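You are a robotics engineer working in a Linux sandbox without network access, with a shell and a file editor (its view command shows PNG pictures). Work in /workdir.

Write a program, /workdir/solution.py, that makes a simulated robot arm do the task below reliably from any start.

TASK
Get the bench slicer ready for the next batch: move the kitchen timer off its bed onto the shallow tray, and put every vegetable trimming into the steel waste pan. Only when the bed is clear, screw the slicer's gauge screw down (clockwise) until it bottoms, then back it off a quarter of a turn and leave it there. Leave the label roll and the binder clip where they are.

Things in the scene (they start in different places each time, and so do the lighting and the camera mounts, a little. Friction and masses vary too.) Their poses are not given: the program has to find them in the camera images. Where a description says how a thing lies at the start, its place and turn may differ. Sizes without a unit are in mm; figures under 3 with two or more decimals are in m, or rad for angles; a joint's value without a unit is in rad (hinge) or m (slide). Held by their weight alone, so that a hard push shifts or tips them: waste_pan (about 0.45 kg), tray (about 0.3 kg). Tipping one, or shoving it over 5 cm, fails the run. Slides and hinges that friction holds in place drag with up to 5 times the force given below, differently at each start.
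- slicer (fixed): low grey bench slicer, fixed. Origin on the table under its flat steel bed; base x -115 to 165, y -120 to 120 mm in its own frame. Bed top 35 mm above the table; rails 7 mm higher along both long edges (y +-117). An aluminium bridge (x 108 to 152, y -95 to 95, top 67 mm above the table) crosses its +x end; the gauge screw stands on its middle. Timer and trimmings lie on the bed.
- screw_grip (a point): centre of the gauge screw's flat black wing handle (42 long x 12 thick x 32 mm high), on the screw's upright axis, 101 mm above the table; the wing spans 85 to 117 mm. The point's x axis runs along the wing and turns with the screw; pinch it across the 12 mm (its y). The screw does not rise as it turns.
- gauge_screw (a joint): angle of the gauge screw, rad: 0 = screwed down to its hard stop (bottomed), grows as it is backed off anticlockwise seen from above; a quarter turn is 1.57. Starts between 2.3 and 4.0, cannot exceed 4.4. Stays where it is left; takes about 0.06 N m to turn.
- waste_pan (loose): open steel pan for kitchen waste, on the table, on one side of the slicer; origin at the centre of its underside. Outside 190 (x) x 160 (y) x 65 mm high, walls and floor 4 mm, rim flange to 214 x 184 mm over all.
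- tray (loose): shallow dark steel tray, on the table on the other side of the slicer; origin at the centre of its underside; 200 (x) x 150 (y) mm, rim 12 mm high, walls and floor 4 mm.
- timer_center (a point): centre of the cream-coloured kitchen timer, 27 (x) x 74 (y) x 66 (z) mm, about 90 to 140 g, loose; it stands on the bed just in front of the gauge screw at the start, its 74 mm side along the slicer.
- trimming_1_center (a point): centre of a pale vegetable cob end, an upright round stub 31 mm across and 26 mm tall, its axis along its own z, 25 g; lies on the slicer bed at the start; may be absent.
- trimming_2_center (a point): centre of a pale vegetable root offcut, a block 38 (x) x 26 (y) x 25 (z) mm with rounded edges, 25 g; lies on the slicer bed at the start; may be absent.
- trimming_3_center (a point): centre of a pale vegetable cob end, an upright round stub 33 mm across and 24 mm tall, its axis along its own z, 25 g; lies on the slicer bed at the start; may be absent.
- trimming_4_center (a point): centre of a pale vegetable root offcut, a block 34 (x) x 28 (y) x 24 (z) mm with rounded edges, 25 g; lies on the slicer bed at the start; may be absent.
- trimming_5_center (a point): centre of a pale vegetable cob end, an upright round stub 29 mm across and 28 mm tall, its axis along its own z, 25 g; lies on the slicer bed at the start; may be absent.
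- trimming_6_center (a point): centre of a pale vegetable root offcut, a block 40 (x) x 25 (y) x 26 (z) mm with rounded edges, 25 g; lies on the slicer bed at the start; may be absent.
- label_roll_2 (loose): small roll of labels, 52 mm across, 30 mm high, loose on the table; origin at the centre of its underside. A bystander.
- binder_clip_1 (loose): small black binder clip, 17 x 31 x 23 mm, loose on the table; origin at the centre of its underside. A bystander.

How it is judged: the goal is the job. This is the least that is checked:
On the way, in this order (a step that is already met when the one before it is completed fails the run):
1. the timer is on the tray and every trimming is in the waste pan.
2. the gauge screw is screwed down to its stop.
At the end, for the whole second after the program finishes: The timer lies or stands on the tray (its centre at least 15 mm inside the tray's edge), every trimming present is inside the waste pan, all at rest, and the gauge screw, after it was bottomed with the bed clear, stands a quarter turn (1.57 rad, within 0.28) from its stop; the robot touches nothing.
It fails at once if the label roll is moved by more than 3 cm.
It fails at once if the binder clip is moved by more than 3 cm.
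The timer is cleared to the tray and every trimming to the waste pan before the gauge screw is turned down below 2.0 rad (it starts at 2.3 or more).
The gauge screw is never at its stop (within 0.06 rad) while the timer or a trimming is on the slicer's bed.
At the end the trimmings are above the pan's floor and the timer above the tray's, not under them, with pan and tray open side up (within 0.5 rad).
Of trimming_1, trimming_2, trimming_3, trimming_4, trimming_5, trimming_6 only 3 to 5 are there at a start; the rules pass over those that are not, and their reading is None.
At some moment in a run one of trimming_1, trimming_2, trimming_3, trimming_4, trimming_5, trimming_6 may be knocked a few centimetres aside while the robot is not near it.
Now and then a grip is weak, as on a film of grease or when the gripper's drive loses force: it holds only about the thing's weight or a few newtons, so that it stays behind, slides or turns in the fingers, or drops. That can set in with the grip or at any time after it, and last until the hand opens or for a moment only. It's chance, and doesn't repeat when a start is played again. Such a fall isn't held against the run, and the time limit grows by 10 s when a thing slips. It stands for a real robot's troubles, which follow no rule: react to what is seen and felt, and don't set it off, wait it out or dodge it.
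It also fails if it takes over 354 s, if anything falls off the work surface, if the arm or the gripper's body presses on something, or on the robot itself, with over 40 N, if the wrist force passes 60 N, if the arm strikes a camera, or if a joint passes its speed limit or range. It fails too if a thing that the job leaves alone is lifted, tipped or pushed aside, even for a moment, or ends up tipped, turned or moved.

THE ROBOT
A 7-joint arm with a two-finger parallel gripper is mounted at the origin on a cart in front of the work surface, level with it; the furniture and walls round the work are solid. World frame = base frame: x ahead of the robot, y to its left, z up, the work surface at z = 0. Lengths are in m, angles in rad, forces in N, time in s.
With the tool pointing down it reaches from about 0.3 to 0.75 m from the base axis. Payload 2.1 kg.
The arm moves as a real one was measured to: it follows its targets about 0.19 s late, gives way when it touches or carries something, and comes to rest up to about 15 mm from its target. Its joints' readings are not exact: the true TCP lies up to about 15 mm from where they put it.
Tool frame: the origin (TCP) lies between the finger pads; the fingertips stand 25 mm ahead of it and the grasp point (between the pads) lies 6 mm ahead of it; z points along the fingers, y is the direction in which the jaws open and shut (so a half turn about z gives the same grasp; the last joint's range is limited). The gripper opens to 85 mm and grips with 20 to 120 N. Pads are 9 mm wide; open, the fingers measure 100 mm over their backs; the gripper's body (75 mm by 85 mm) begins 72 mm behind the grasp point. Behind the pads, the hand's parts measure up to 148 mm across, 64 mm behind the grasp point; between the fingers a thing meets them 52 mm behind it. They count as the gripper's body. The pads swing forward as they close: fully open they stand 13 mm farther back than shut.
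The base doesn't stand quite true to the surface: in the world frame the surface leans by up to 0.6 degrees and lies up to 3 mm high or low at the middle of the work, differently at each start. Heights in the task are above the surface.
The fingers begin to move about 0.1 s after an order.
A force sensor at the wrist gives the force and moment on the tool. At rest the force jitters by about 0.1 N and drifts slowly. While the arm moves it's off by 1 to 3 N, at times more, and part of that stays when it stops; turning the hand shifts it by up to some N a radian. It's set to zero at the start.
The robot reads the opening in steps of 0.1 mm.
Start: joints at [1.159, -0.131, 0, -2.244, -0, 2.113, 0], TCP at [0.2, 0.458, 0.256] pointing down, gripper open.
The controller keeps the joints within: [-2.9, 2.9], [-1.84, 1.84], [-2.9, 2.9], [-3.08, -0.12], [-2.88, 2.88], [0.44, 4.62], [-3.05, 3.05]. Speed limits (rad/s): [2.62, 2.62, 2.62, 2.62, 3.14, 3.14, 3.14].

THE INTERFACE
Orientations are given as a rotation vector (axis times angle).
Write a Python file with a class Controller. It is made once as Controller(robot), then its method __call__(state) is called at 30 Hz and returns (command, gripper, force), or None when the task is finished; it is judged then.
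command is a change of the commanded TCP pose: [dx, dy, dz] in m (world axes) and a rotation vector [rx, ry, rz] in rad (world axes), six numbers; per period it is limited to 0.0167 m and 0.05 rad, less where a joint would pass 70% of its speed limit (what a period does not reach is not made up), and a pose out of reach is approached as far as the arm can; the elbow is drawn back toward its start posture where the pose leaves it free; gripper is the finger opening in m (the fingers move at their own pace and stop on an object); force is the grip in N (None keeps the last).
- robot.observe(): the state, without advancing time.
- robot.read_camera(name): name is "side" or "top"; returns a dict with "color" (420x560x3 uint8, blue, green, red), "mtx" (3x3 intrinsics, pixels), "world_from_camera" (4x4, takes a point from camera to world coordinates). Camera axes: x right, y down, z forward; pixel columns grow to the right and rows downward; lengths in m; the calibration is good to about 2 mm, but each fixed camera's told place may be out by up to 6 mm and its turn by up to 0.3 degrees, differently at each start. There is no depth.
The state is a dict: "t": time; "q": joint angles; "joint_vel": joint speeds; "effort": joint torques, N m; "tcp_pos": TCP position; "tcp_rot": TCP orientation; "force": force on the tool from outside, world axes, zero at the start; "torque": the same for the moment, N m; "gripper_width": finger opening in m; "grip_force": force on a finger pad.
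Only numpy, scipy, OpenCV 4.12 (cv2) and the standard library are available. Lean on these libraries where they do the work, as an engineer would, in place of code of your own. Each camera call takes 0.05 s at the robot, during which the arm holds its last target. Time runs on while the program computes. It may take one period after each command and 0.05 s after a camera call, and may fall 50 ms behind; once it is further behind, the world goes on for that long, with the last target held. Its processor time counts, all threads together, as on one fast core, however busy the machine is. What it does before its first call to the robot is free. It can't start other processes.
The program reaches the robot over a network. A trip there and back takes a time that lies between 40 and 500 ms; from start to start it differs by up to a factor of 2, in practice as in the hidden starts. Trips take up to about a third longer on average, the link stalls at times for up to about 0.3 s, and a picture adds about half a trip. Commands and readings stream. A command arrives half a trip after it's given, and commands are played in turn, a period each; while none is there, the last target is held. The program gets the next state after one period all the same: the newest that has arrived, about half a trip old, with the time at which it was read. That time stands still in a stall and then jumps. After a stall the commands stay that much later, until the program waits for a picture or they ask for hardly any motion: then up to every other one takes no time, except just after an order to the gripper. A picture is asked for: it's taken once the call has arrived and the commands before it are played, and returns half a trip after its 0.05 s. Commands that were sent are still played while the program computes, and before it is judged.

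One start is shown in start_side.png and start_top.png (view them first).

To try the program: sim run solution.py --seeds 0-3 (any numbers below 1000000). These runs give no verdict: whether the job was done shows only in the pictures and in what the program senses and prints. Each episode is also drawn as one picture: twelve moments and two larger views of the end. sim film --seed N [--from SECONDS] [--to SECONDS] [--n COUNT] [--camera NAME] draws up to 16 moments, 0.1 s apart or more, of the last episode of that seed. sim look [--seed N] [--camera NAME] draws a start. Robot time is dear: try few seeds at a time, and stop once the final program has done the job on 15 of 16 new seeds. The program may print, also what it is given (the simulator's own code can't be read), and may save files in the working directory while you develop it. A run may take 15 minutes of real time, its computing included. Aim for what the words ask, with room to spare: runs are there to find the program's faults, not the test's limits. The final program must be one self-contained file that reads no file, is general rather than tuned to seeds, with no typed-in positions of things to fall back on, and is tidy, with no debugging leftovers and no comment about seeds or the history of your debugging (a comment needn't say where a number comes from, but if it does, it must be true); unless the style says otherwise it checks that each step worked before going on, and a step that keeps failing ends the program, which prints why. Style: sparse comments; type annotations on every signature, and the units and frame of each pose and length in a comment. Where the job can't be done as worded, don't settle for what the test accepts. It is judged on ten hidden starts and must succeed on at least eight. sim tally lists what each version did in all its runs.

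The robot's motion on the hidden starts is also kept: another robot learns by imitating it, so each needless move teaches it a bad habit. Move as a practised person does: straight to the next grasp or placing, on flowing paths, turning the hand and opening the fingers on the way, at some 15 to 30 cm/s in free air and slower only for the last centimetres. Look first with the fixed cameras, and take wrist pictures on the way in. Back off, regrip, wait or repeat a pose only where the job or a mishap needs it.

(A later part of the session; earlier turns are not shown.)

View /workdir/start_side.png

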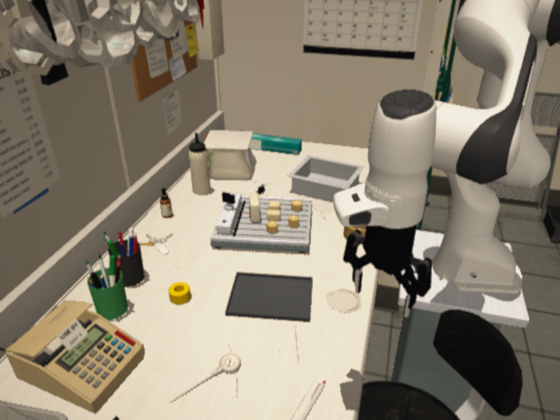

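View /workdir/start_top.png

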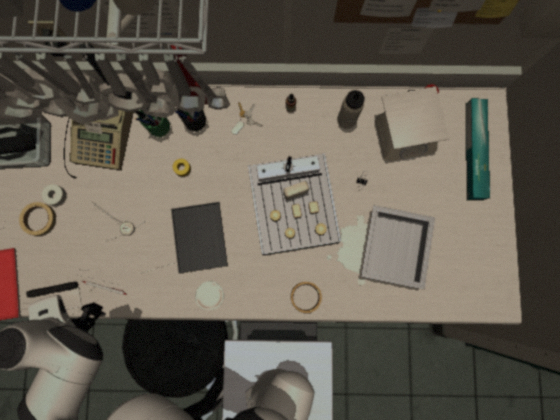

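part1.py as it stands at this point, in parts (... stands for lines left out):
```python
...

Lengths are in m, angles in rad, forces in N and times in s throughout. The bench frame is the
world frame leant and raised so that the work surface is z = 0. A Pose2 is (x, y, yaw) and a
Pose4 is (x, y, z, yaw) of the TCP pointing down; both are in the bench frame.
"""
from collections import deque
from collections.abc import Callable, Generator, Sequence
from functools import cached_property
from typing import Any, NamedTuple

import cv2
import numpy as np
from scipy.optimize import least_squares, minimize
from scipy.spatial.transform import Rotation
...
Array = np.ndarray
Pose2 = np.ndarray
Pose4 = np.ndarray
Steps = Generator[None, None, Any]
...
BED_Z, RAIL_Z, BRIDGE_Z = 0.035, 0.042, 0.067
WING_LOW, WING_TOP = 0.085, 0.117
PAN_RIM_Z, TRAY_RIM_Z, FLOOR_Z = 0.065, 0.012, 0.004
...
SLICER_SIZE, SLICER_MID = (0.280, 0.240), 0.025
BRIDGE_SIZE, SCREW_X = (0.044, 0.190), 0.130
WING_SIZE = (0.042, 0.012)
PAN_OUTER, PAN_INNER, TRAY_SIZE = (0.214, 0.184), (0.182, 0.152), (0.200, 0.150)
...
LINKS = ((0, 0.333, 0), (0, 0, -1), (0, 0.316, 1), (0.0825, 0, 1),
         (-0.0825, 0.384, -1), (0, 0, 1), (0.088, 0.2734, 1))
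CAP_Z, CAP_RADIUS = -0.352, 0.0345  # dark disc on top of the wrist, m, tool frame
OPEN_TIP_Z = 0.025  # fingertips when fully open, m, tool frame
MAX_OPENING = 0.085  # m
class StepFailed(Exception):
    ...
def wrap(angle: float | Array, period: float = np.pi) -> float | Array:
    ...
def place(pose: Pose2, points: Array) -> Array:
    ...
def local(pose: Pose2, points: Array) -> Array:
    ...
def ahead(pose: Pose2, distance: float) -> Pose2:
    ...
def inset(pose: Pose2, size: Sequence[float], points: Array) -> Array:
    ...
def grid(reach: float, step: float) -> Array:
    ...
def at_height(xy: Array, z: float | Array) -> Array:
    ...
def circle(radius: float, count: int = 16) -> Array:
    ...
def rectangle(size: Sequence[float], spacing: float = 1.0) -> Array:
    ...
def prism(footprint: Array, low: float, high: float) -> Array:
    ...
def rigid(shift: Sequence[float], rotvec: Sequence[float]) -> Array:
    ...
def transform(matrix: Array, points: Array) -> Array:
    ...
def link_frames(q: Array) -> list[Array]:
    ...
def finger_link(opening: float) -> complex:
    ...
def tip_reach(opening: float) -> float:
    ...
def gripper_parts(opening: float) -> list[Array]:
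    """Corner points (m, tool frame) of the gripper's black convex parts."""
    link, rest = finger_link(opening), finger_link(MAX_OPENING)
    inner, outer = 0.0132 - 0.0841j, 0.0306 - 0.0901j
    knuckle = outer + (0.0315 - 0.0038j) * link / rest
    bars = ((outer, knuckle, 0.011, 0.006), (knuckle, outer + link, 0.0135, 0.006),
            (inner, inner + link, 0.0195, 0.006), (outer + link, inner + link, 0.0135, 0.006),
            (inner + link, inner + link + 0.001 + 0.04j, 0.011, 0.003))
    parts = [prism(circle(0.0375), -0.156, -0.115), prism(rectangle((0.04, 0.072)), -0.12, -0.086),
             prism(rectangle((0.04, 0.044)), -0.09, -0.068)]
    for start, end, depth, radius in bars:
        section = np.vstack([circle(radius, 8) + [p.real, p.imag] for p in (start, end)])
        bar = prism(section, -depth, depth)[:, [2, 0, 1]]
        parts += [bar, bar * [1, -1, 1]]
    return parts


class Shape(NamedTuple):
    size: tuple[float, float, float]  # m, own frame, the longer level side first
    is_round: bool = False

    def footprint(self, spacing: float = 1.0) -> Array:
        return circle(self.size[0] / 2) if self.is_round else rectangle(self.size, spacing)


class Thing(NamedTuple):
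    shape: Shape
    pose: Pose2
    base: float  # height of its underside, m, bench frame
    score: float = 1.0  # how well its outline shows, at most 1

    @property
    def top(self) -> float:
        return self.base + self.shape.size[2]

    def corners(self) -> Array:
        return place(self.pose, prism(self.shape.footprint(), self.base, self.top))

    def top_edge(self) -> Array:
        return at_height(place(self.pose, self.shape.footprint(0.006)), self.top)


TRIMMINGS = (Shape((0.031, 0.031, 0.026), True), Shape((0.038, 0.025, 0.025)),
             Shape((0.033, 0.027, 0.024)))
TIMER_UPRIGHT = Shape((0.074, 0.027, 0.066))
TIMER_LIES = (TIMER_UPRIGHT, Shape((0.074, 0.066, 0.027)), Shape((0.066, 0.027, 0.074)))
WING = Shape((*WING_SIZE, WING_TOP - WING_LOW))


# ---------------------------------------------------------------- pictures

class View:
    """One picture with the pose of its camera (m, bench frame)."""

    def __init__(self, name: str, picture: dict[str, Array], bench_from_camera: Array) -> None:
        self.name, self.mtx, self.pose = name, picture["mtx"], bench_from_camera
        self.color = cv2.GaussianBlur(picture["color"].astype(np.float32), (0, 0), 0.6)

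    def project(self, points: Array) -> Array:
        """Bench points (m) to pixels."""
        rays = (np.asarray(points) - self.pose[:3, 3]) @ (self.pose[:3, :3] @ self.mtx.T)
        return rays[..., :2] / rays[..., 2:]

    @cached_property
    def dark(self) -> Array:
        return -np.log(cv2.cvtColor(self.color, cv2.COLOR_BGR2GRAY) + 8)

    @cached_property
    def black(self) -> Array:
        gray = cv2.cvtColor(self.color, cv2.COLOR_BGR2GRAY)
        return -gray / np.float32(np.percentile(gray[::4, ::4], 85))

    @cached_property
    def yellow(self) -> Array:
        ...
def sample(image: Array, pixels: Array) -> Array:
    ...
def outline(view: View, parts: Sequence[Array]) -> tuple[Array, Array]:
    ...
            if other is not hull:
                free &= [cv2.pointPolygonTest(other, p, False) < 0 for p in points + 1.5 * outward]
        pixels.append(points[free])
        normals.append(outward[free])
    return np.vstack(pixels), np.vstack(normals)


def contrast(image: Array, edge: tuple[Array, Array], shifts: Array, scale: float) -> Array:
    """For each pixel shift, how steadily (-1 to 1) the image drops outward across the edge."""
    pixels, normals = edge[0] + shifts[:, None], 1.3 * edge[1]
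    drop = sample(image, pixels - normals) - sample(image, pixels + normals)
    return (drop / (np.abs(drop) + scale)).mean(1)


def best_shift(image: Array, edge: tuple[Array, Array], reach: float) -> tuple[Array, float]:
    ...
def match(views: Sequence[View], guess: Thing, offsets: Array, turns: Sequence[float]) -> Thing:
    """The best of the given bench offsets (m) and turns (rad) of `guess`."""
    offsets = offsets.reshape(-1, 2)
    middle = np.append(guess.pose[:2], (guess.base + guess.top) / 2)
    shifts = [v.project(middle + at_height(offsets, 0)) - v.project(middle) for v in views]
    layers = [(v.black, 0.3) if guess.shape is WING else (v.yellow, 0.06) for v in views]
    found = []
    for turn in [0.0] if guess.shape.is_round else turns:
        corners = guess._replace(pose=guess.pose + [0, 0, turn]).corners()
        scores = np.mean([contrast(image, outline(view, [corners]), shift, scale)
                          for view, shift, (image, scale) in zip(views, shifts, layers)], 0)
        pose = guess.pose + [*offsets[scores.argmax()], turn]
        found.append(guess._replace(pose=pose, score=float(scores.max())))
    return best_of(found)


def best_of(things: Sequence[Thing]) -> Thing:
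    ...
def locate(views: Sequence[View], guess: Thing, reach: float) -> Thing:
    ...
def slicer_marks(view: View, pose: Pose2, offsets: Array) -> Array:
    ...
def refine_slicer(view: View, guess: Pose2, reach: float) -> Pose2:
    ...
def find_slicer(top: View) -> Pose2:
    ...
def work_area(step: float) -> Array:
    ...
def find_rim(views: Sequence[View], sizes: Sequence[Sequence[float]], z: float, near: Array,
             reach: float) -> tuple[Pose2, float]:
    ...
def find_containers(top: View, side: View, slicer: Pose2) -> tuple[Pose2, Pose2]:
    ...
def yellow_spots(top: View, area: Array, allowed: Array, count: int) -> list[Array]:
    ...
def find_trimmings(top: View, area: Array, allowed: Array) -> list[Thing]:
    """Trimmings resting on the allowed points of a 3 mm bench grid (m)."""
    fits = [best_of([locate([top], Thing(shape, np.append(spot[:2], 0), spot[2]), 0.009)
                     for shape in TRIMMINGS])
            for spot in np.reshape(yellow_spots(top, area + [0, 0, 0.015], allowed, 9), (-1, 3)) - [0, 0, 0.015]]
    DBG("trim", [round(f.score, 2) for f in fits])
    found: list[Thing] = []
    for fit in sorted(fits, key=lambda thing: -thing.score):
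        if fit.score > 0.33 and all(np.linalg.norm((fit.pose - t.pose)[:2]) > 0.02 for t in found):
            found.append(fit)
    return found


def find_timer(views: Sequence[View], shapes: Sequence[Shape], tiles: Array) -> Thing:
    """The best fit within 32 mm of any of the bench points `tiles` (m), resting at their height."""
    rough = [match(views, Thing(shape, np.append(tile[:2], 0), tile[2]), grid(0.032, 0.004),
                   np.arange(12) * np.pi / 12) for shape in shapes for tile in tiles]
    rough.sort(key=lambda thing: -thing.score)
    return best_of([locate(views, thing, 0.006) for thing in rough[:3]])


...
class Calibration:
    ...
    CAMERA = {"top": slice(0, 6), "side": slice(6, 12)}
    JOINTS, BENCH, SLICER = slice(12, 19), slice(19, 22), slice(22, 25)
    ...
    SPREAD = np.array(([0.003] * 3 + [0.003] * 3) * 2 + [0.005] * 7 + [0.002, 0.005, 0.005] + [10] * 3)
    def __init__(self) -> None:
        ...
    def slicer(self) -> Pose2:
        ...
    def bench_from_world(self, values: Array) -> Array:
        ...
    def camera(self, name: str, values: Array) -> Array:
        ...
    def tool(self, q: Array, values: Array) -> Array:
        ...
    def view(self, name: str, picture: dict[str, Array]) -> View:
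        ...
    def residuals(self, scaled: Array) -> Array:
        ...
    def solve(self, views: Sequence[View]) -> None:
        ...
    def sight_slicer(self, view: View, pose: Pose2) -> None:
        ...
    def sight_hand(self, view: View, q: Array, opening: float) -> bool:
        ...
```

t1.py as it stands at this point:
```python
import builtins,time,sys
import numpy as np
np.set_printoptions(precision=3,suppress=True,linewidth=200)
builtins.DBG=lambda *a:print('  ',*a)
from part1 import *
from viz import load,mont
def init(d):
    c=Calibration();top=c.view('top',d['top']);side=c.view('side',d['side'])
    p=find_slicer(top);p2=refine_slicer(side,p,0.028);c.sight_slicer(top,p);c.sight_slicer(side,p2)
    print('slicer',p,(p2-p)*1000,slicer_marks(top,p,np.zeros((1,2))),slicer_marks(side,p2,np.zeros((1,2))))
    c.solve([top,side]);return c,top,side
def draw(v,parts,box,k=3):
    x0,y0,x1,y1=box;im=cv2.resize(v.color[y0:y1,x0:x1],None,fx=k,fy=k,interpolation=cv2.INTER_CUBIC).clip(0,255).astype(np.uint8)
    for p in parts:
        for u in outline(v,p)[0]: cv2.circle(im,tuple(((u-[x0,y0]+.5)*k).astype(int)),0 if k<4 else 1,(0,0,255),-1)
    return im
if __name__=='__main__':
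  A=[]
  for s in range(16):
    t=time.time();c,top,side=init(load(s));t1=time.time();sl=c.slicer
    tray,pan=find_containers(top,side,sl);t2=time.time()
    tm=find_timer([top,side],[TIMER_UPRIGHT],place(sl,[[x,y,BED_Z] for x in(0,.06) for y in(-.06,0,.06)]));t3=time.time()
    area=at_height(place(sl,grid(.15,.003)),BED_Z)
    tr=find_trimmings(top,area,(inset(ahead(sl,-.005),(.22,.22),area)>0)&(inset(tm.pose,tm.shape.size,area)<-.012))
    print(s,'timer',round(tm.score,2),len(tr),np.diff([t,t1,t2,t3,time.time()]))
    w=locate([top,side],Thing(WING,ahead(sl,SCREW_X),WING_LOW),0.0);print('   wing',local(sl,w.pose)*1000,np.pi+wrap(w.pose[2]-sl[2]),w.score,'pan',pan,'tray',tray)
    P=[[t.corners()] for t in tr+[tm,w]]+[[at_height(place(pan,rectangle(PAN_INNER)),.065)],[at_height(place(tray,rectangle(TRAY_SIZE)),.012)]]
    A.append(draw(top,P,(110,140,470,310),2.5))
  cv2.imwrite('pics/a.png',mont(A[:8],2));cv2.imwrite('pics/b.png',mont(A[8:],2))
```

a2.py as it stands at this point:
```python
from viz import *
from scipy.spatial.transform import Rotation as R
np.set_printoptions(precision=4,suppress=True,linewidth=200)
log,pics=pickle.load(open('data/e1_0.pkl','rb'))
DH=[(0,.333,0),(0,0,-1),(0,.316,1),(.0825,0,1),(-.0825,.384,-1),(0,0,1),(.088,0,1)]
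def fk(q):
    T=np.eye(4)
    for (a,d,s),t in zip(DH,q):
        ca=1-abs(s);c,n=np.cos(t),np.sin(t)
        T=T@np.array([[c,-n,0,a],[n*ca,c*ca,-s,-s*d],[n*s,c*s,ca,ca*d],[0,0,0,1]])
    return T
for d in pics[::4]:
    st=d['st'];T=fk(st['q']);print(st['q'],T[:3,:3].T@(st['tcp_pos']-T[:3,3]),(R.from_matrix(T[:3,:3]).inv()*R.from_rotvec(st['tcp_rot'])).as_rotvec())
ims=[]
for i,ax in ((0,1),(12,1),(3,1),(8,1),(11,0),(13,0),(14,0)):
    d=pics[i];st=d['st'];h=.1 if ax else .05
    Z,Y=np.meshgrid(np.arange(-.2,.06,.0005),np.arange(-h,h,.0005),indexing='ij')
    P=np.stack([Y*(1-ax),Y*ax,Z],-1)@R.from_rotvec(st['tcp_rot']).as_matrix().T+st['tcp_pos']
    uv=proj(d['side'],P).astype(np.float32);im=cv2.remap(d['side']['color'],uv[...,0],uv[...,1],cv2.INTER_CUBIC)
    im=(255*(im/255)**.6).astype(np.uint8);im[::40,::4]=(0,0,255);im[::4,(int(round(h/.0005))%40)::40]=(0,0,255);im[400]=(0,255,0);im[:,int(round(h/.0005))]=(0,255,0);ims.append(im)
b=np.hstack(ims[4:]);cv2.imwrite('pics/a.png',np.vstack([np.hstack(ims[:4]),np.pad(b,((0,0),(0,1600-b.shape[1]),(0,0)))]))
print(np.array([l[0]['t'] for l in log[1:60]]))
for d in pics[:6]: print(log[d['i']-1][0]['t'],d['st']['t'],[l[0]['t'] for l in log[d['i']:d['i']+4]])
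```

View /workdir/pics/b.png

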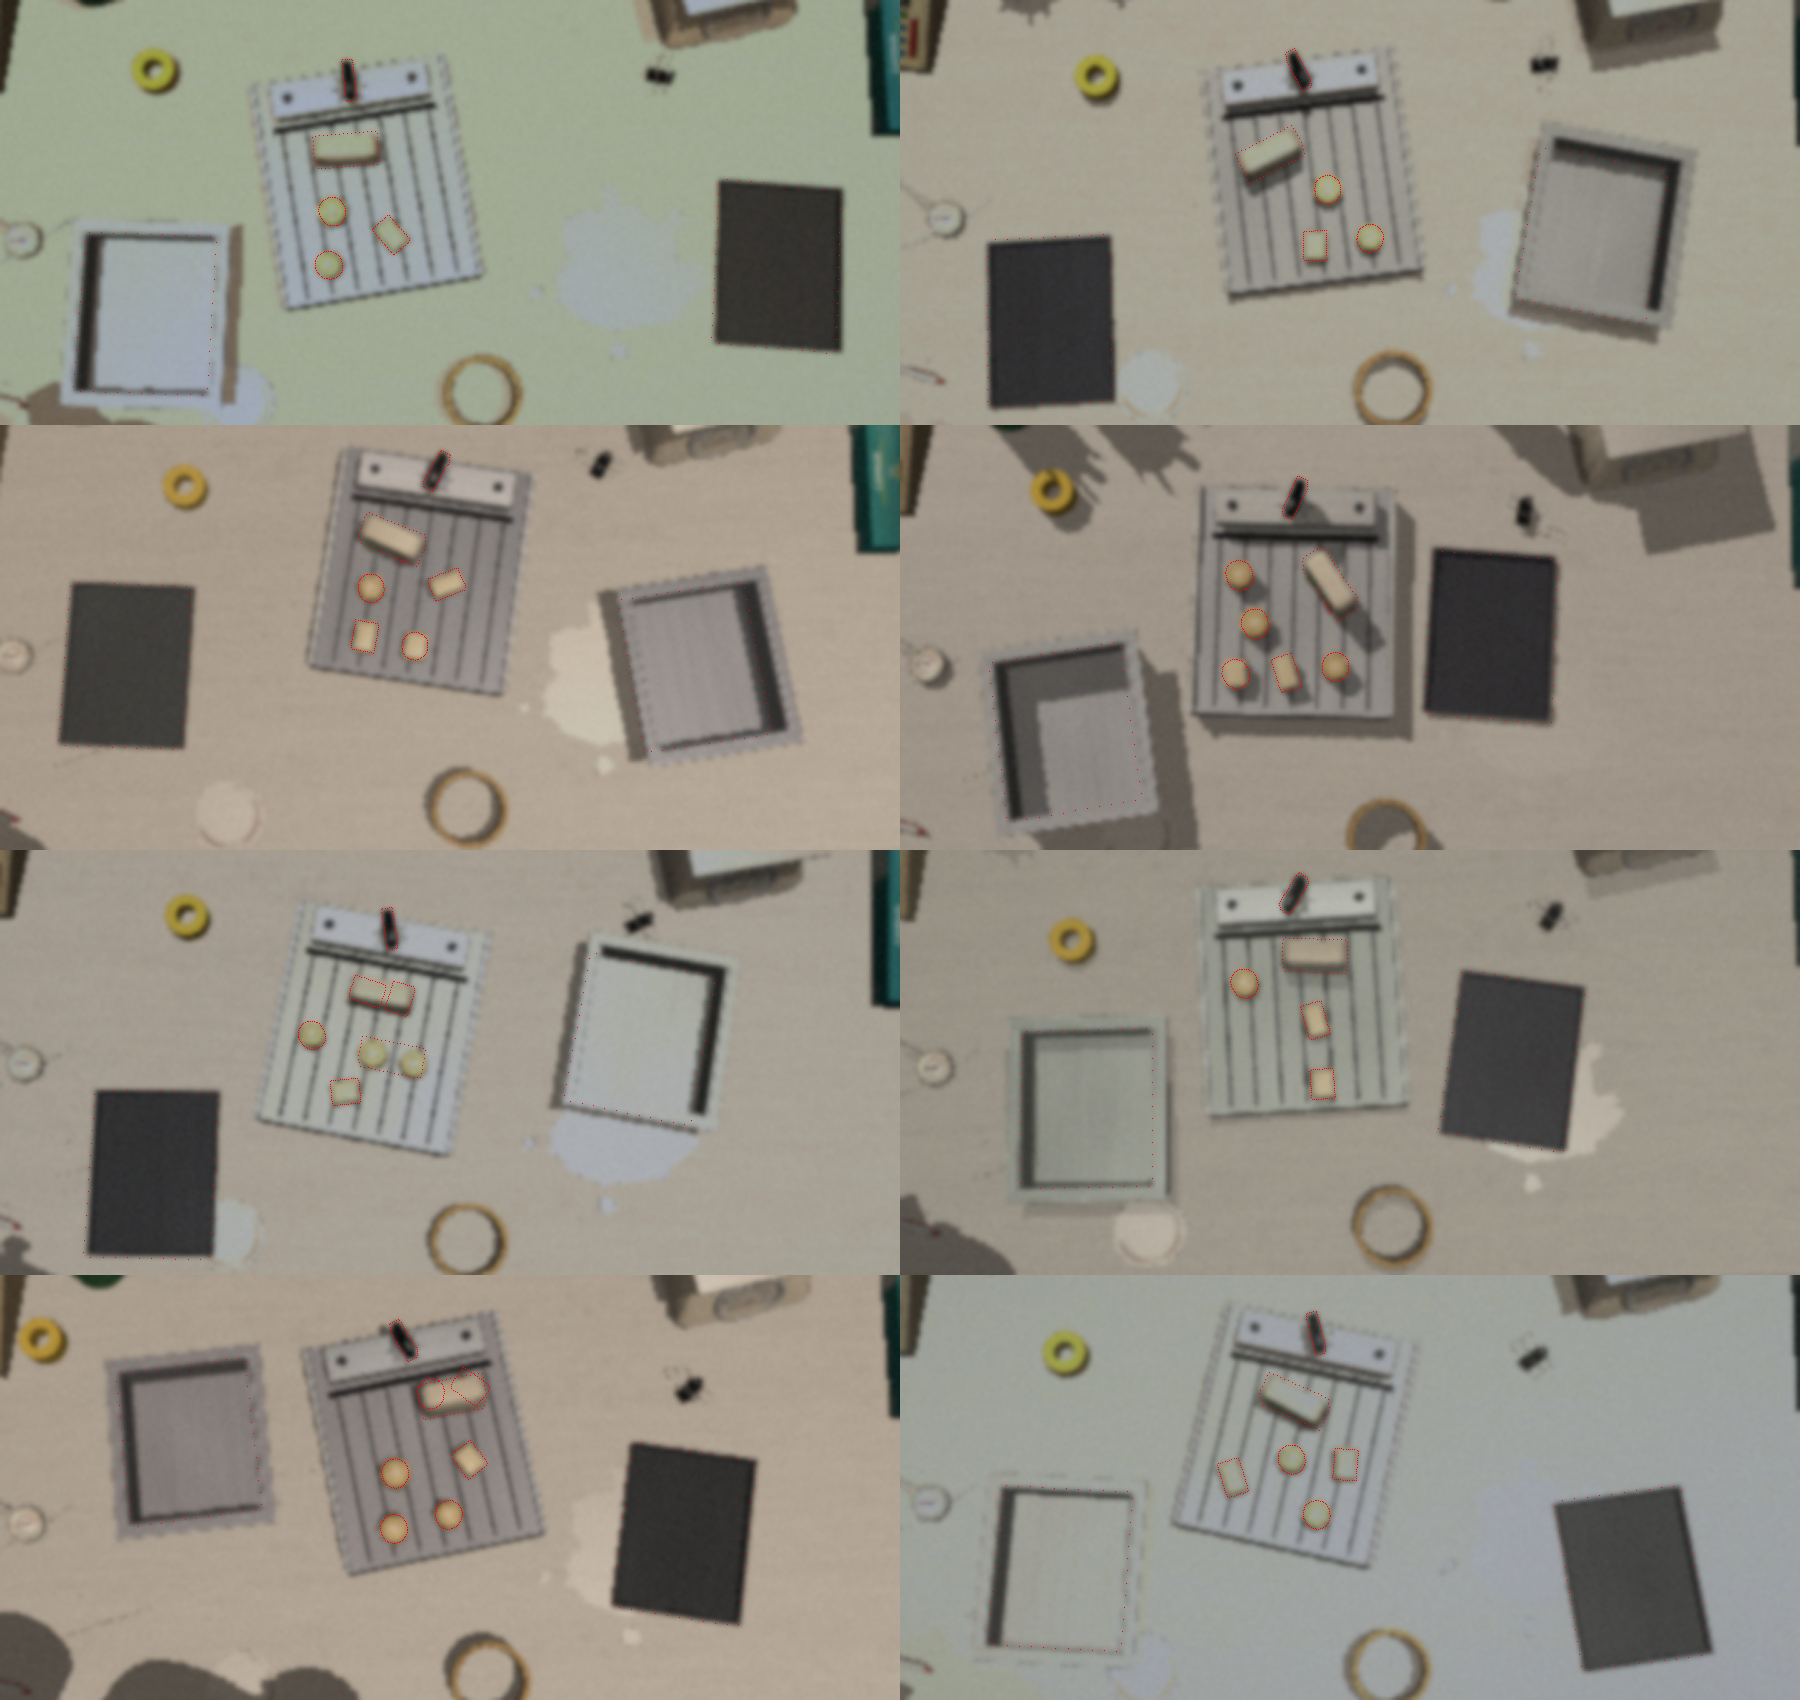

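```bash
cd /workdir; python3 - <<'E'
s=open('part1.py').read()
def rep(a,b):
    global s
    assert a in s,a
    s=s.replace(a,b)
rep('''    pixels, normals = edge[0] + shifts[:, None], 1.3 * edge[1]
''','''    pixels, normals = edge[0] + shifts[:, None], edge[1]
''')
rep('''    return (drop / (np.abs(drop) + scale)).mean(1)
''','''    drop /= np.abs(drop) + scale
    return drop.mean(1) - rigour * drop.std(1)
''')
rep('''shifts: Array, scale: float) -> Array:''','''shifts: Array, scale: float,
             rigour: float = 0.0) -> Array:''')
rep("shift, scale)\n","shift, scale, 0.7)\n")
rep('''        return circle(self.size[0] / 2) if self.is_round else rectangle(self.size, spacing)
''','''        if self.is_round:
            return circle(self.size[0] / 2)
        return np.vstack([rectangle(np.subtract(self.size[:2], bevel), spacing)
                          for bevel in 0.006 * np.eye(2)])
''')
rep('''def find_timer(views: Sequence[View], shapes: Sequence[Shape], tiles: Array) -> Thing:
    """The best fit within 32 mm of any of the bench points `tiles` (m), resting at their height."""
''','''def find_timer(views: Sequence[View], shapes: Sequence[Shape], tiles: Array,
               trimmings: Sequence[Thing]) -> Thing:
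    """The best fit within 32 mm of any of the bench points `tiles` (m), resting at their height."""
    views = [view.without(trimmings) for view in views]
''')
rep('''    @cached_property
    def dark''','''    def without(self, things: Sequence[Thing]) -> "View":
        """A copy in which `things` are no yellower than what surrounds them."""
        mask = np.zeros(self.yellow.shape, np.uint8)
        for thing in things:
            pixels = self.project(thing.corners()).round().astype(np.int32)
            cv2.fillConvexPoly(mask, cv2.convexHull(pixels), 1)
        smooth = cv2.GaussianBlur(self.yellow, (0, 0), 1)
        view = copy(self)
        view.yellow = np.where(cv2.dilate(mask, np.ones((5, 5))),
                               cv2.morphologyEx(smooth, cv2.MORPH_OPEN, np.ones((21, 21))), self.yellow)
        return view

    @cached_property
    def dark''')
rep("from functools","from copy import copy\nfrom functools")
rep("[round(f.score, 2) for f in fits]","[(round(f.score, 2),TRIMMINGS.index(f.shape)) for f in fits]")
open('part1.py','w').write(s)
s=open('t1.py').read()
a=s.index("    tm=find_timer");b=s.index("    print(s,'timer'")
s=s[:a]+'''    area=at_height(place(sl,grid(.15,.003)),BED_Z)
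    tr=find_trimmings(top,area,(inset(ahead(sl,-.005),(.22,.22),area)>0));t3=time.time()
    tm=find_timer([top,side],[TIMER_UPRIGHT],place(sl,[[x,y,BED_Z] for x in(0,.06) for y in(-.06,0,.06)]),tr);print('   tm',local(sl,tm.pose))
'''+s[b:]
open('t1.py','w').write(s)
E
OMP_NUM_THREADS=1 python3 t1.py | grep -E "trim|timer|tm|wing" | cut -c1-150
cat > t2.py <<'E'
from t1 import *
import part1,pickle
log,pics=pickle.load(open('data/e1_0.pkl','rb'))
c,top,side=init(pics[0]);A=[];B=[]
for d in pics:
    st=d['st']
    for n in('top','side'): c.sight_hand(c.view(n,d[n]),st['q'],st['gripper_width'])
for cz in(-.34,-.345,-.35,-.355,-.36,-.365):
    for s in c.sightings:
        if s[0]=='top' and s[1] is not None: s[2][0,2]=cz
    c.solve([]);r=c.residuals(c.values/c.SPREAD);print(cz,(r**2).sum(),c.tool(pics[-1]['st']['q'],c.values)[:3,3])
for s in c.sightings:
    if s[0]=='top' and s[1] is not None: s[2][0,2]=CAP_Z
c.solve([]);r=c.residuals(c.values/c.SPREAD);print(c.values*1000,r[25:]*.4)
for d in pics:
    st=d['st'];T=c.tool(st['q'],c.values)
    v=c.view('side',d['side']);u=v.project(T[:3,3]+[0,0,.06]).astype(int)
    A.append(draw(v,[[transform(T,p) for p in gripper_parts(st['gripper_width'])]]+[[transform(T,prism(rectangle((.009,.007))+[0,k*(st['gripper_width']/2+.0035)],0,tip_reach(st['gripper_width'])))] for k in(1,-1)],(u[0]-45,u[1]-45,u[0]+45,u[1]+55),3.99))
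    v=c.view('top',d['top']);u=np.clip(v.project(transform(T,[0,0,CAP_Z])).astype(int),45,None)
    B.append(draw(v,[[transform(T,at_height(circle(CAP_RADIUS,24),CAP_Z))]],(u[0]-45,u[1]-30,u[0]+45,u[1]+30),3.99))
cv2.imwrite('pics/a.png',np.vstack([mont(A,5),mont(B[1::3],5)]))
E
python3 t2.py
```

View /workdir/pics/a.png

```text
   trim [(0.75, 0), (0.77, 0), (0.75, 0), (0.66, 1), (0.66, 1), (0.25, 0), (0.22, 1), (0.28, 0), (0.29, 0)]
   tm [0.063 0.024]
0 timer 0.46 5 [0.162 0.282 0.121 0.092]
   wing [130.521  -0.478] 3.9569908169872416 0.5428563356399536 pan [ 0.506  0.288 -0.18 ] tray [ 0.524 -0.353  0.06 ]
   trim [(0.75, 0), (0.76, 0), (0.76, 0), (0.66, 2), (0.66, 1), (0.24, 1), (0.22, 2), (0.19, 1), (0.33, 0)]
   tm [ 0.062 -0.009]
1 timer 0.46 5 [0.169 0.258 0.124 0.088]
   wing [130.  -0.] 2.5579938779914944 0.4956666827201843 pan [ 0.441 -0.353 -0.06 ] tray [0.357 0.337 0.   ]
   trim [(0.74, 0), (0.76, 0), (0.75, 0), (0.65, 1), (0.66, 1), (0.25, 2), (0.21, 2), (0.25, 0), (0.1, 2)]
   tm [ 0.061 -0.003]
2 timer 0.39 5 [0.136 0.292 0.119 0.088]
   wing [130.489   0.104] 2.647993877991494 0.48765742778778076 pan [ 0.368 -0.399 -0.18 ] tray [ 0.38   0.255 -0.12 ]
   trim [(0.75, 0), (0.73, 0), (0.67, 2), (0.66, 1), (0.28, 2), (0.25, 2), (0.17, 1), (0.13, 2), (0.26, 0)]
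   tm [0.06  0.012]
3 timer 0.47 4 [0.131 0.271 0.116 0.089]
   wing [129.941  -1.499] 3.755191429188092 0.48993754386901855 pan [ 0.383 -0.435 -0.18 ] tray [0.528 0.265 0.   ]
   trim [(0.78, 0), (0.78, 0), (0.64, 2), (0.27, 1), (0.17, 1), (0.23, 1), (0.11, 2), (0.1, 2)]
   tm [0.058 0.046]
4 timer 0.49 3 [0.147 0.292 0.107 0.087]
   wing [130.593  -0.385] 3.896990816987241 0.5165281295776367 pan [ 0.393 -0.35  -0.12 ] tray [0.441 0.295 0.   ]
   trim [(0.77, 0), (0.76, 0), (0.63, 1), (0.63, 2), (0.31, 1), (0.18, 1), (0.31, 1), (0.08, 1), (0.24, 2)]
   tm [0.061 0.045]
5 timer 0.49 4 [0.15  0.28  0.12  0.093]
   wing [130.553  -0.441] 3.141592653589793 0.494695782661438 pan [ 0.494  0.307 -0.18 ] tray [ 0.45 -0.2  -0.12]
   trim [(0.71, 0), (0.72, 0), (0.54, 2), (0.26, 2), (0.2, 2)]
   tm [0.062 0.011]
6 timer 0.46 3 [0.136 0.285 0.069 0.089]
   wing [130.529  -0.469] 2.647993877991494 0.5131664276123047 pan [ 0.432  0.341 -0.06 ] tray [ 0.564 -0.343  0.12 ]
   trim [(0.74, 0), (0.75, 0), (0.61, 2), (0.61, 1), (0.24, 2), (0.21, 2), (0.19, 0)]
   tm [ 0.059 -0.001]
7 timer 0.39 4 [0.138 0.284 0.091 0.091]
   wing [130.138  -0.99 ] 3.231592653589793 0.47312477231025696 pan [ 0.504 -0.308  0.12 ] tray [ 0.488  0.288 -0.06 ]
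   trim [(0.79, 0), (0.79, 0), (0.69, 1), (0.3, 2), (0.24, 2), (0.11, 2), (0.18, 0), (0.11, 2), (0.09, 1)]
   tm [0.056 0.015]
8 timer 0.51 3 [0.147 0.288 0.118 0.091]
   wing [130.768  -1.631] 3.0515926535897933 0.492840975522995 pan [ 0.384  0.3   -0.06 ] tray [ 0.424 -0.453 -0.12 ]
   trim [(0.73, 0), (0.74, 0), (0.57, 2), (0.23, 2), (0.26, 2), (0.22, 1), (0.07, 2)]
   tm [0.041 0.045]
9 timer 0.42 3 [0.157 0.284 0.093 0.091]
   wing [130.42   -0.569] 3.4633920413889427 0.47463762760162354 pan [ 0.463 -0.299 -0.18 ] tray [0.358 0.346 0.06 ]
   trim [(0.75, 0), (0.67, 2), (0.67, 1), (0.67, 1), (0.3, 2), (0.28, 2), (0.1, 1), (0.31, 0), (0.1, 1)]
   tm [0.048 0.04 ]
10 timer 0.49 4 [0.147 0.282 0.122 0.088]
   wing [130.578  -0.407] 2.8497932657906437 0.47080183029174805 pan [ 0.44  -0.343  0.12 ] tray [ 0.463  0.34  -0.06 ]
   trim [(0.76, 0), (0.77, 0), (0.76, 0), (0.65, 2), (0.66, 1), (0.29, 2), (0.26, 2), (0.34, 0), (0.37, 2)]
   tm [ 0.037 -0.043]
11 timer 0.47 5 [0.147 0.284 0.119 0.089]
   wing [130.5     0.005] 2.7079938779914947 0.5011703372001648 pan [0.399 0.288 0.18 ] tray [ 0.521 -0.209 -0.06 ]
   trim [(0.73, 0), (0.72, 0), (0.75, 0), (0.6, 2), (0.23, 1), (0.24, 2), (0.08, 0)]
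   tm [ 0.057 -0.005]
12 timer 0.36 4 [0.132 0.285 0.093 0.086]
   wing [130.   0.] 3.5233920413889424 0.4971393048763275 pan [ 0.526 -0.274 -0.18 ] tray [0.353 0.307 0.   ]
   trim [(0.71, 0), (0.58, 2), (0.58, 1), (0.18, 1), (0.18, 2), (0.25, 0)]
   tm [ 0.063 -0.02 ]
13 timer 0.32 3 [0.136 0.289 0.078 0.085]
   wing [130.978  -0.541] 2.5579938779914944 0.5181447863578796 pan [0.424 0.272 0.   ] tray [ 0.475 -0.228 -0.18 ]
   trim [(0.77, 0), (0.78, 0), (0.77, 0), (0.69, 2), (0.26, 2), (0.27, 2), (0.11, 2), (0.08, 1), (0.05, 2)]
   tm [ 0.061 -0.043]
14 timer 0.49 4 [0.137 0.283 0.117 0.089]
   wing [130.4    -0.583] 3.4633920413889427 0.5092478394508362 pan [0.565 0.269 0.12 ] tray [ 0.451 -0.314 -0.18 ]
   trim [(0.72, 0), (0.71, 0), (0.55, 1), (0.53, 1), (0.22, 1), (0.17, 1)]
   tm [0.053 0.009]
15 timer 0.34 4 [0.149 0.289 0.08  0.088]
   wing [130.713  -0.862] 3.575191429188092 0.46974050998687744 pan [ 0.394  0.302 -0.06 ] tray [ 0.382 -0.359  0.12 ]
slicer [ 0.544 -0.028 -0.047] [-9.623 11.64   7.979] [1.168] [0.684]
   hand top [-2.7 -1.5] 0.3136481046676636
   hand side [ 2.6 -1.3] 0.31973645091056824
   hand top [-1.7  0.8] 0.4659217894077301
   hand side [ 1.9 -0.6] 0.3528301417827606
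   hand top [-2.1  0.8] 0.4820697009563446
   hand side [1.2 1.1] 0.39896926283836365
   hand top [-2.6  1.2] 0.4891798198223114
   hand side [0.8 1.3] 0.43645405769348145
   hand top [-2.4  1. ] 0.48022881150245667
   hand side [0.8 1. ] 0.3988039195537567
   hand top [-2.5  1.1] 0.48668697476387024
   hand side [0.5 1.1] 0.4568847417831421
   hand top [-2.5  1.2] 0.4851144850254059
   hand side [0.6 1.9] 0.4736449718475342
   hand top [-2.6  1.2] 0.48396697640419006
   hand side [0.8 1.3] 0.4380403757095337
   hand top [-4.3  0.7] 0.45348426699638367
   hand side [-0.2  1.5] 0.4647635519504547
   hand top [-4.3  0.8] 0.45618686079978943
   hand side [-0.3  1.2] 0.4707147479057312
   hand top [-2.3  0.6] 0.45200833678245544
   hand side [1. 1.] 0.4002465009689331
   hand top [-0.8  0.3] 0.44525694847106934
   hand side [ 1.2 -5.4] 0.3097784221172333
   hand top [-0.8  0.4] 0.4527668058872223
   hand side [2.8 0.3] 0.337951123714447
   hand top [-2.3  0.1] 0.49603286385536194
   hand side [ 1.3 -0.4] 0.455668568611145
   hand top [-2.3  0.6] 0.4958817660808563
   hand side [ 1.7 -0.7] 0.3729206323623657
-0.34 246.1752816827298 [0.311 0.069 0.032]
-0.345 240.82704978599457 [0.31  0.069 0.032]
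-0.35 242.2868133892626 [0.31  0.069 0.033]
-0.355 250.43035658165974 [0.31  0.069 0.033]
-0.36 265.13686399306545 [0.31  0.069 0.033]
-0.365 286.2890124595028 [0.31  0.069 0.033]
[  2.678   2.726  -2.712  -1.279  -2.331  -4.796  -4.255   8.156  -1.493   7.532   1.633   1.941  -0.487   1.085   3.048  -6.186   5.127  -0.873   0.      5.135   4.093   1.88  540.512 -27.391
 -41.277] [-0.003  0.348  0.06  -0.058 -0.288 -0.132 -0.303  0.227  0.535 -0.336 -0.413 -0.603 -0.568 -0.022  0.255  0.181  1.174  0.288 -0.642 -0.907 -0.033 -0.371 -0.109  0.527 -0.055 -0.057  0.11  -0.637
  0.137 -0.188  0.083 -0.433 -0.069  0.013  0.08  -0.132  0.033 -0.087  0.382 -0.233  0.034 -0.188  0.283 -1.033  0.134 -0.188  0.083 -0.434  0.385  0.244 -0.005 -0.196  0.363  0.121  0.074  0.097
 -0.367  0.165 -0.076 -0.32  -0.649 -0.09   1.028  4.738 -0.634 -0.192 -0.575 -0.964 -0.171  0.227 -0.066  0.32   0.051  0.017 -0.256  0.371]
```

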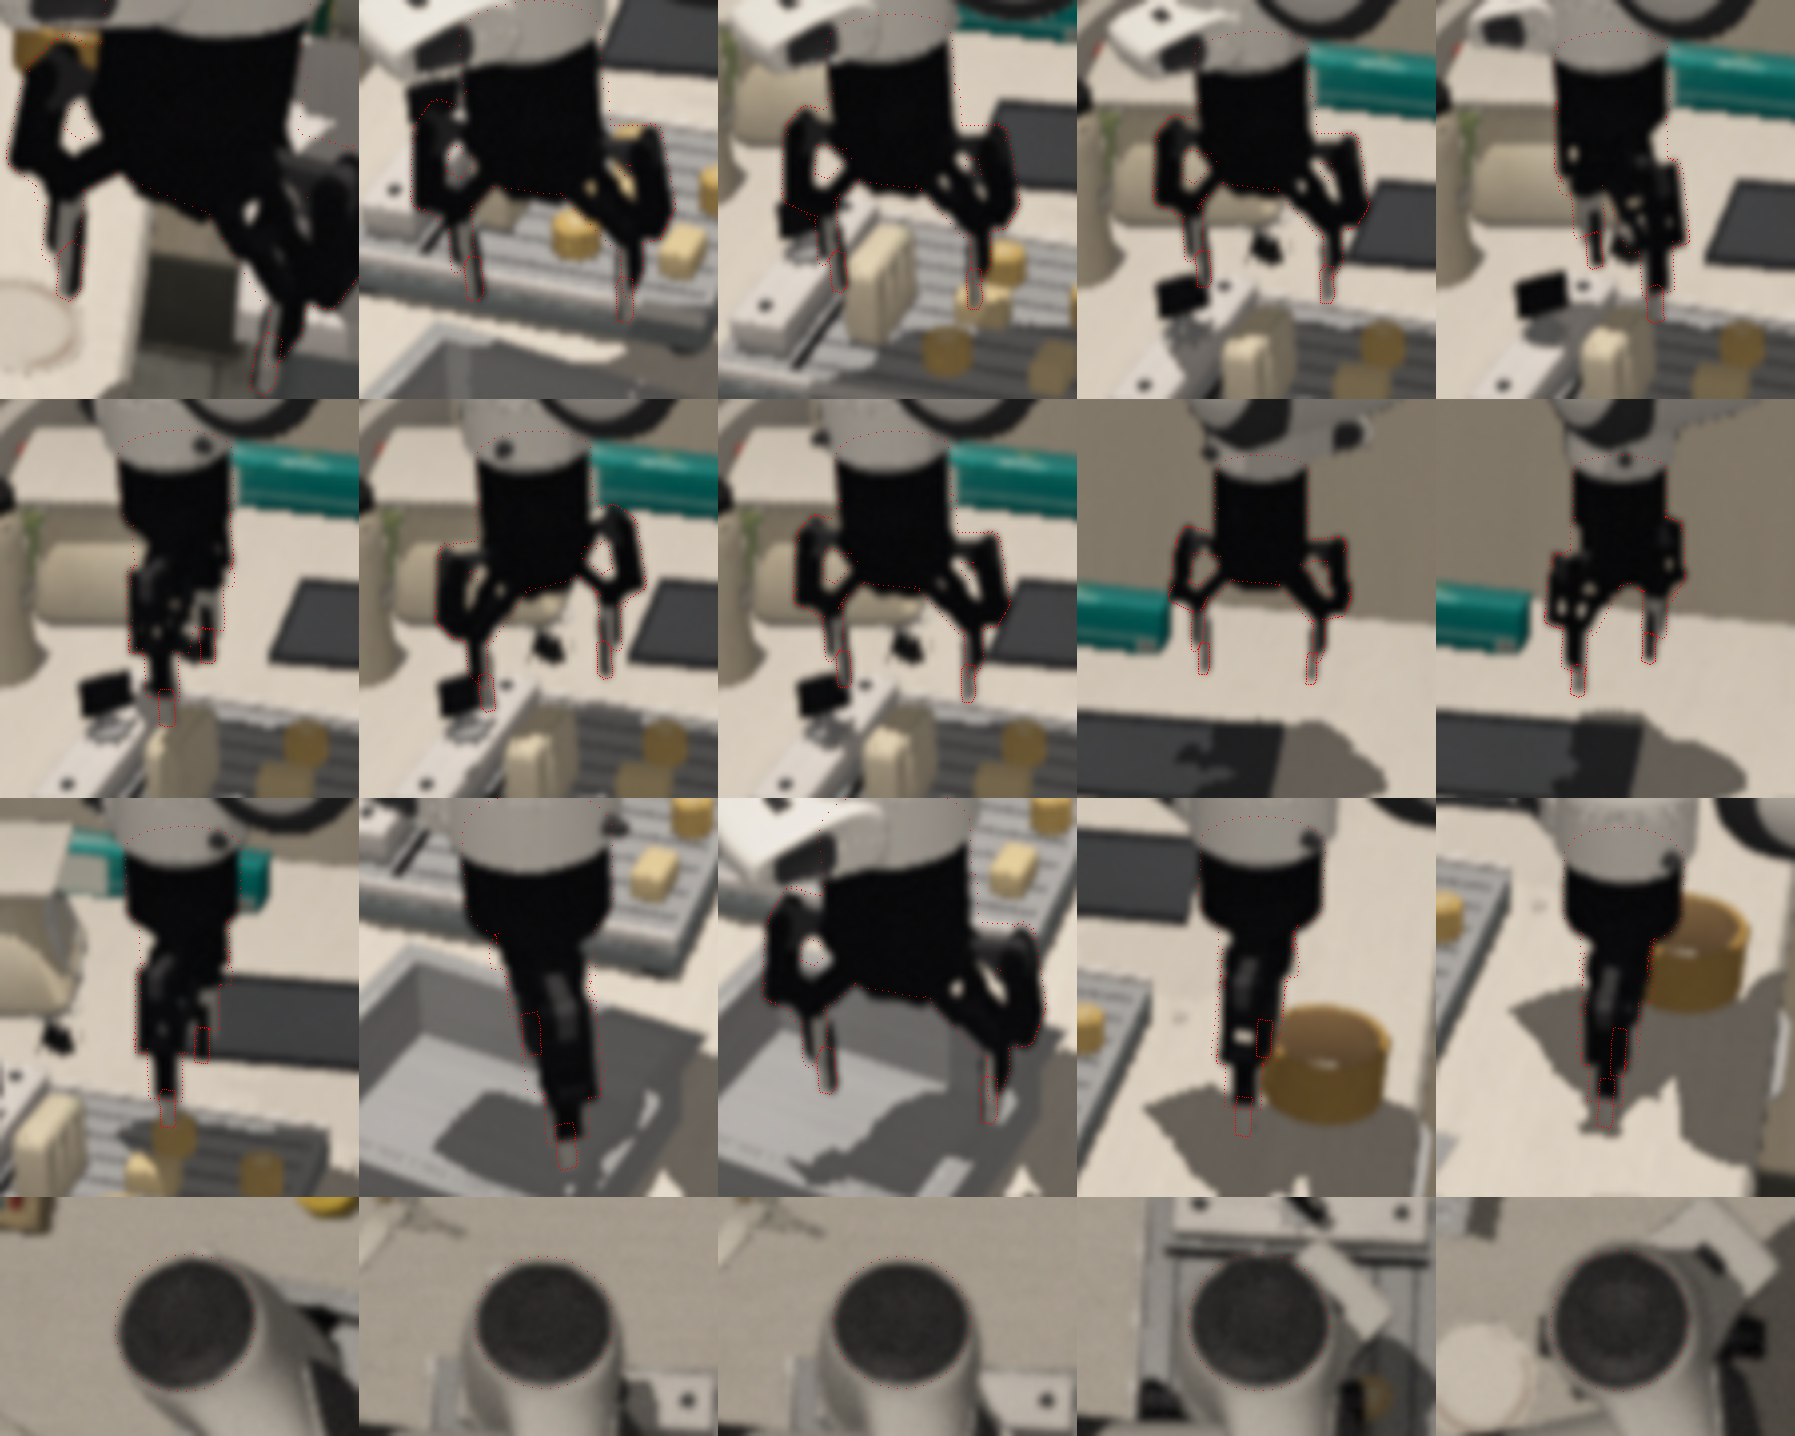

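```bash
cd /workdir; cat > t3.py <<'E'
from t1 import *
import pickle
builtins.DBG=lambda *a:0
log,pics=pickle.load(open('data/e1_0.pkl','rb'));del pics[11]
import part1
for rad in (.033,.034,.035,.036):
 for cz in (-.340,-.345,-.35,-.355):
  part1.CAP_Z=cz;part1.CAP_RADIUS=rad
  c,top,side=init(pics[0])
  for d in pics:
    for n in('top','side'): c.sight_hand(c.view(n,d[n]),d['st']['q'],d['st']['gripper_width'])
  c.solve([]);o=[]
  for d in pics:
    T=c.tool(d['st']['q'],c.values);r=[]
    for n in('top','side'):
      v=c.view(n,d[n]);s,sc=best_shift(v.black,outline(v,[transform(T,at_height(circle(rad,24),cz))]),5);r+=[*s,sc]
    o.append(r)
  print('R',rad,cz,(c.residuals(c.values/c.SPREAD)**2).sum().round(),np.median(o,0),T[:3,3])
P=np.array([l[1] for l in log]);M=np.array([l[0]['tcp_pos'] for l in log])
from scipy.signal import lfilter
for tau in (0.001,.05,.1,.15,.2):
  a=np.exp(-1/30/tau);F=lfilter([1-a],[1,-a],P-P[0],axis=0)+P[0]
  print('R',tau,[(d,round(1000*np.std(M[20:250]-F[20-d:250-d]),1)) for d in range(5,15)])
E
python3 t3.py | grep ^R | sed 's/np.float64//g'
```

```text
R 0.033 -0.34 52.0 [ 0.    -0.1    0.557 -2.     0.65   0.302] [0.31  0.07  0.031]
R 0.033 -0.345 55.0 [ 0.     0.     0.556 -2.     2.85   0.3  ] [0.311 0.07  0.032]
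R 0.033 -0.35 57.0 [ 0.     0.     0.555 -2.15   5.05   0.297] [0.31  0.07  0.032]
R 0.033 -0.355 68.0 [0.    0.1   0.553 4.85  6.    0.277] [0.311 0.07  0.032]
R 0.034 -0.34 64.0 [ 0.    -0.05   0.524 -2.7    0.65   0.294] [0.311 0.07  0.032]
R 0.034 -0.345 61.0 [ 0.     0.     0.521 -2.6    2.8    0.291] [0.311 0.07  0.032]
R 0.034 -0.35 63.0 [ 0.05   0.     0.52  -2.2    4.8    0.289] [0.311 0.07  0.032]
R 0.034 -0.355 72.0 [0.1   0.1   0.519 2.9   6.    0.268] [0.311 0.07  0.032]
R 0.035 -0.34 70.0 [ 0.     0.     0.476 -4.     0.5    0.288] [0.311 0.07  0.032]
R 0.035 -0.345 65.0 [ 0.     0.05   0.472 -2.7    2.7    0.287] [0.311 0.07  0.032]
R 0.035 -0.35 64.0 [ 0.05   0.1    0.467 -2.9    4.9    0.286] [0.311 0.07  0.032]
R 0.035 -0.355 57.0 [ 0.     0.15   0.464 -1.4    6.     0.259] [0.31  0.07  0.031]
R 0.036 -0.34 66.0 [ 0.     0.     0.383 -3.25   0.5    0.284] [0.311 0.07  0.031]
R 0.036 -0.345 64.0 [-0.05   0.15   0.375 -3.15   2.6    0.284] [0.31  0.07  0.031]
R 0.036 -0.35 78.0 [ 0.05   0.3    0.369 -2.9    4.65   0.283] [0.311 0.07  0.031]
R 0.036 -0.355 103.0 [ 0.05   0.5    0.358 -1.9    6.     0.259] [0.311 0.07  0.031]
R 0.001 [(5, (18.5)), (6, (16.2)), (7, (13.9)), (8, (11.5)), (9, (9.2)), (10, (6.9)), (11, (4.7)), (12, (3.0)), (13, (2.8)), (14, (4.3))]
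R 0.05 [(5, (16.0)), (6, (13.7)), (7, (11.4)), (8, (9.0)), (9, (6.8)), (10, (4.6)), (11, (2.9)), (12, (2.8)), (13, (4.4)), (14, (6.6))]
R 0.1 [(5, (12.6)), (6, (10.3)), (7, (8.0)), (8, (5.8)), (9, (3.8)), (10, (2.7)), (11, (3.5)), (12, (5.4)), (13, (7.6)), (14, (9.9))]
R 0.15 [(5, (9.3)), (6, (7.1)), (7, (5.1)), (8, (3.5)), (9, (3.1)), (10, (4.4)), (11, (6.4)), (12, (8.6)), (13, (10.9)), (14, (13.2))]
R 0.2 [(5, (6.5)), (6, (4.7)), (7, (3.7)), (8, (4.0)), (9, (5.4)), (10, (7.4)), (11, (9.5)), (12, (11.8)), (13, (14.0)), (14, (16.3))]
```

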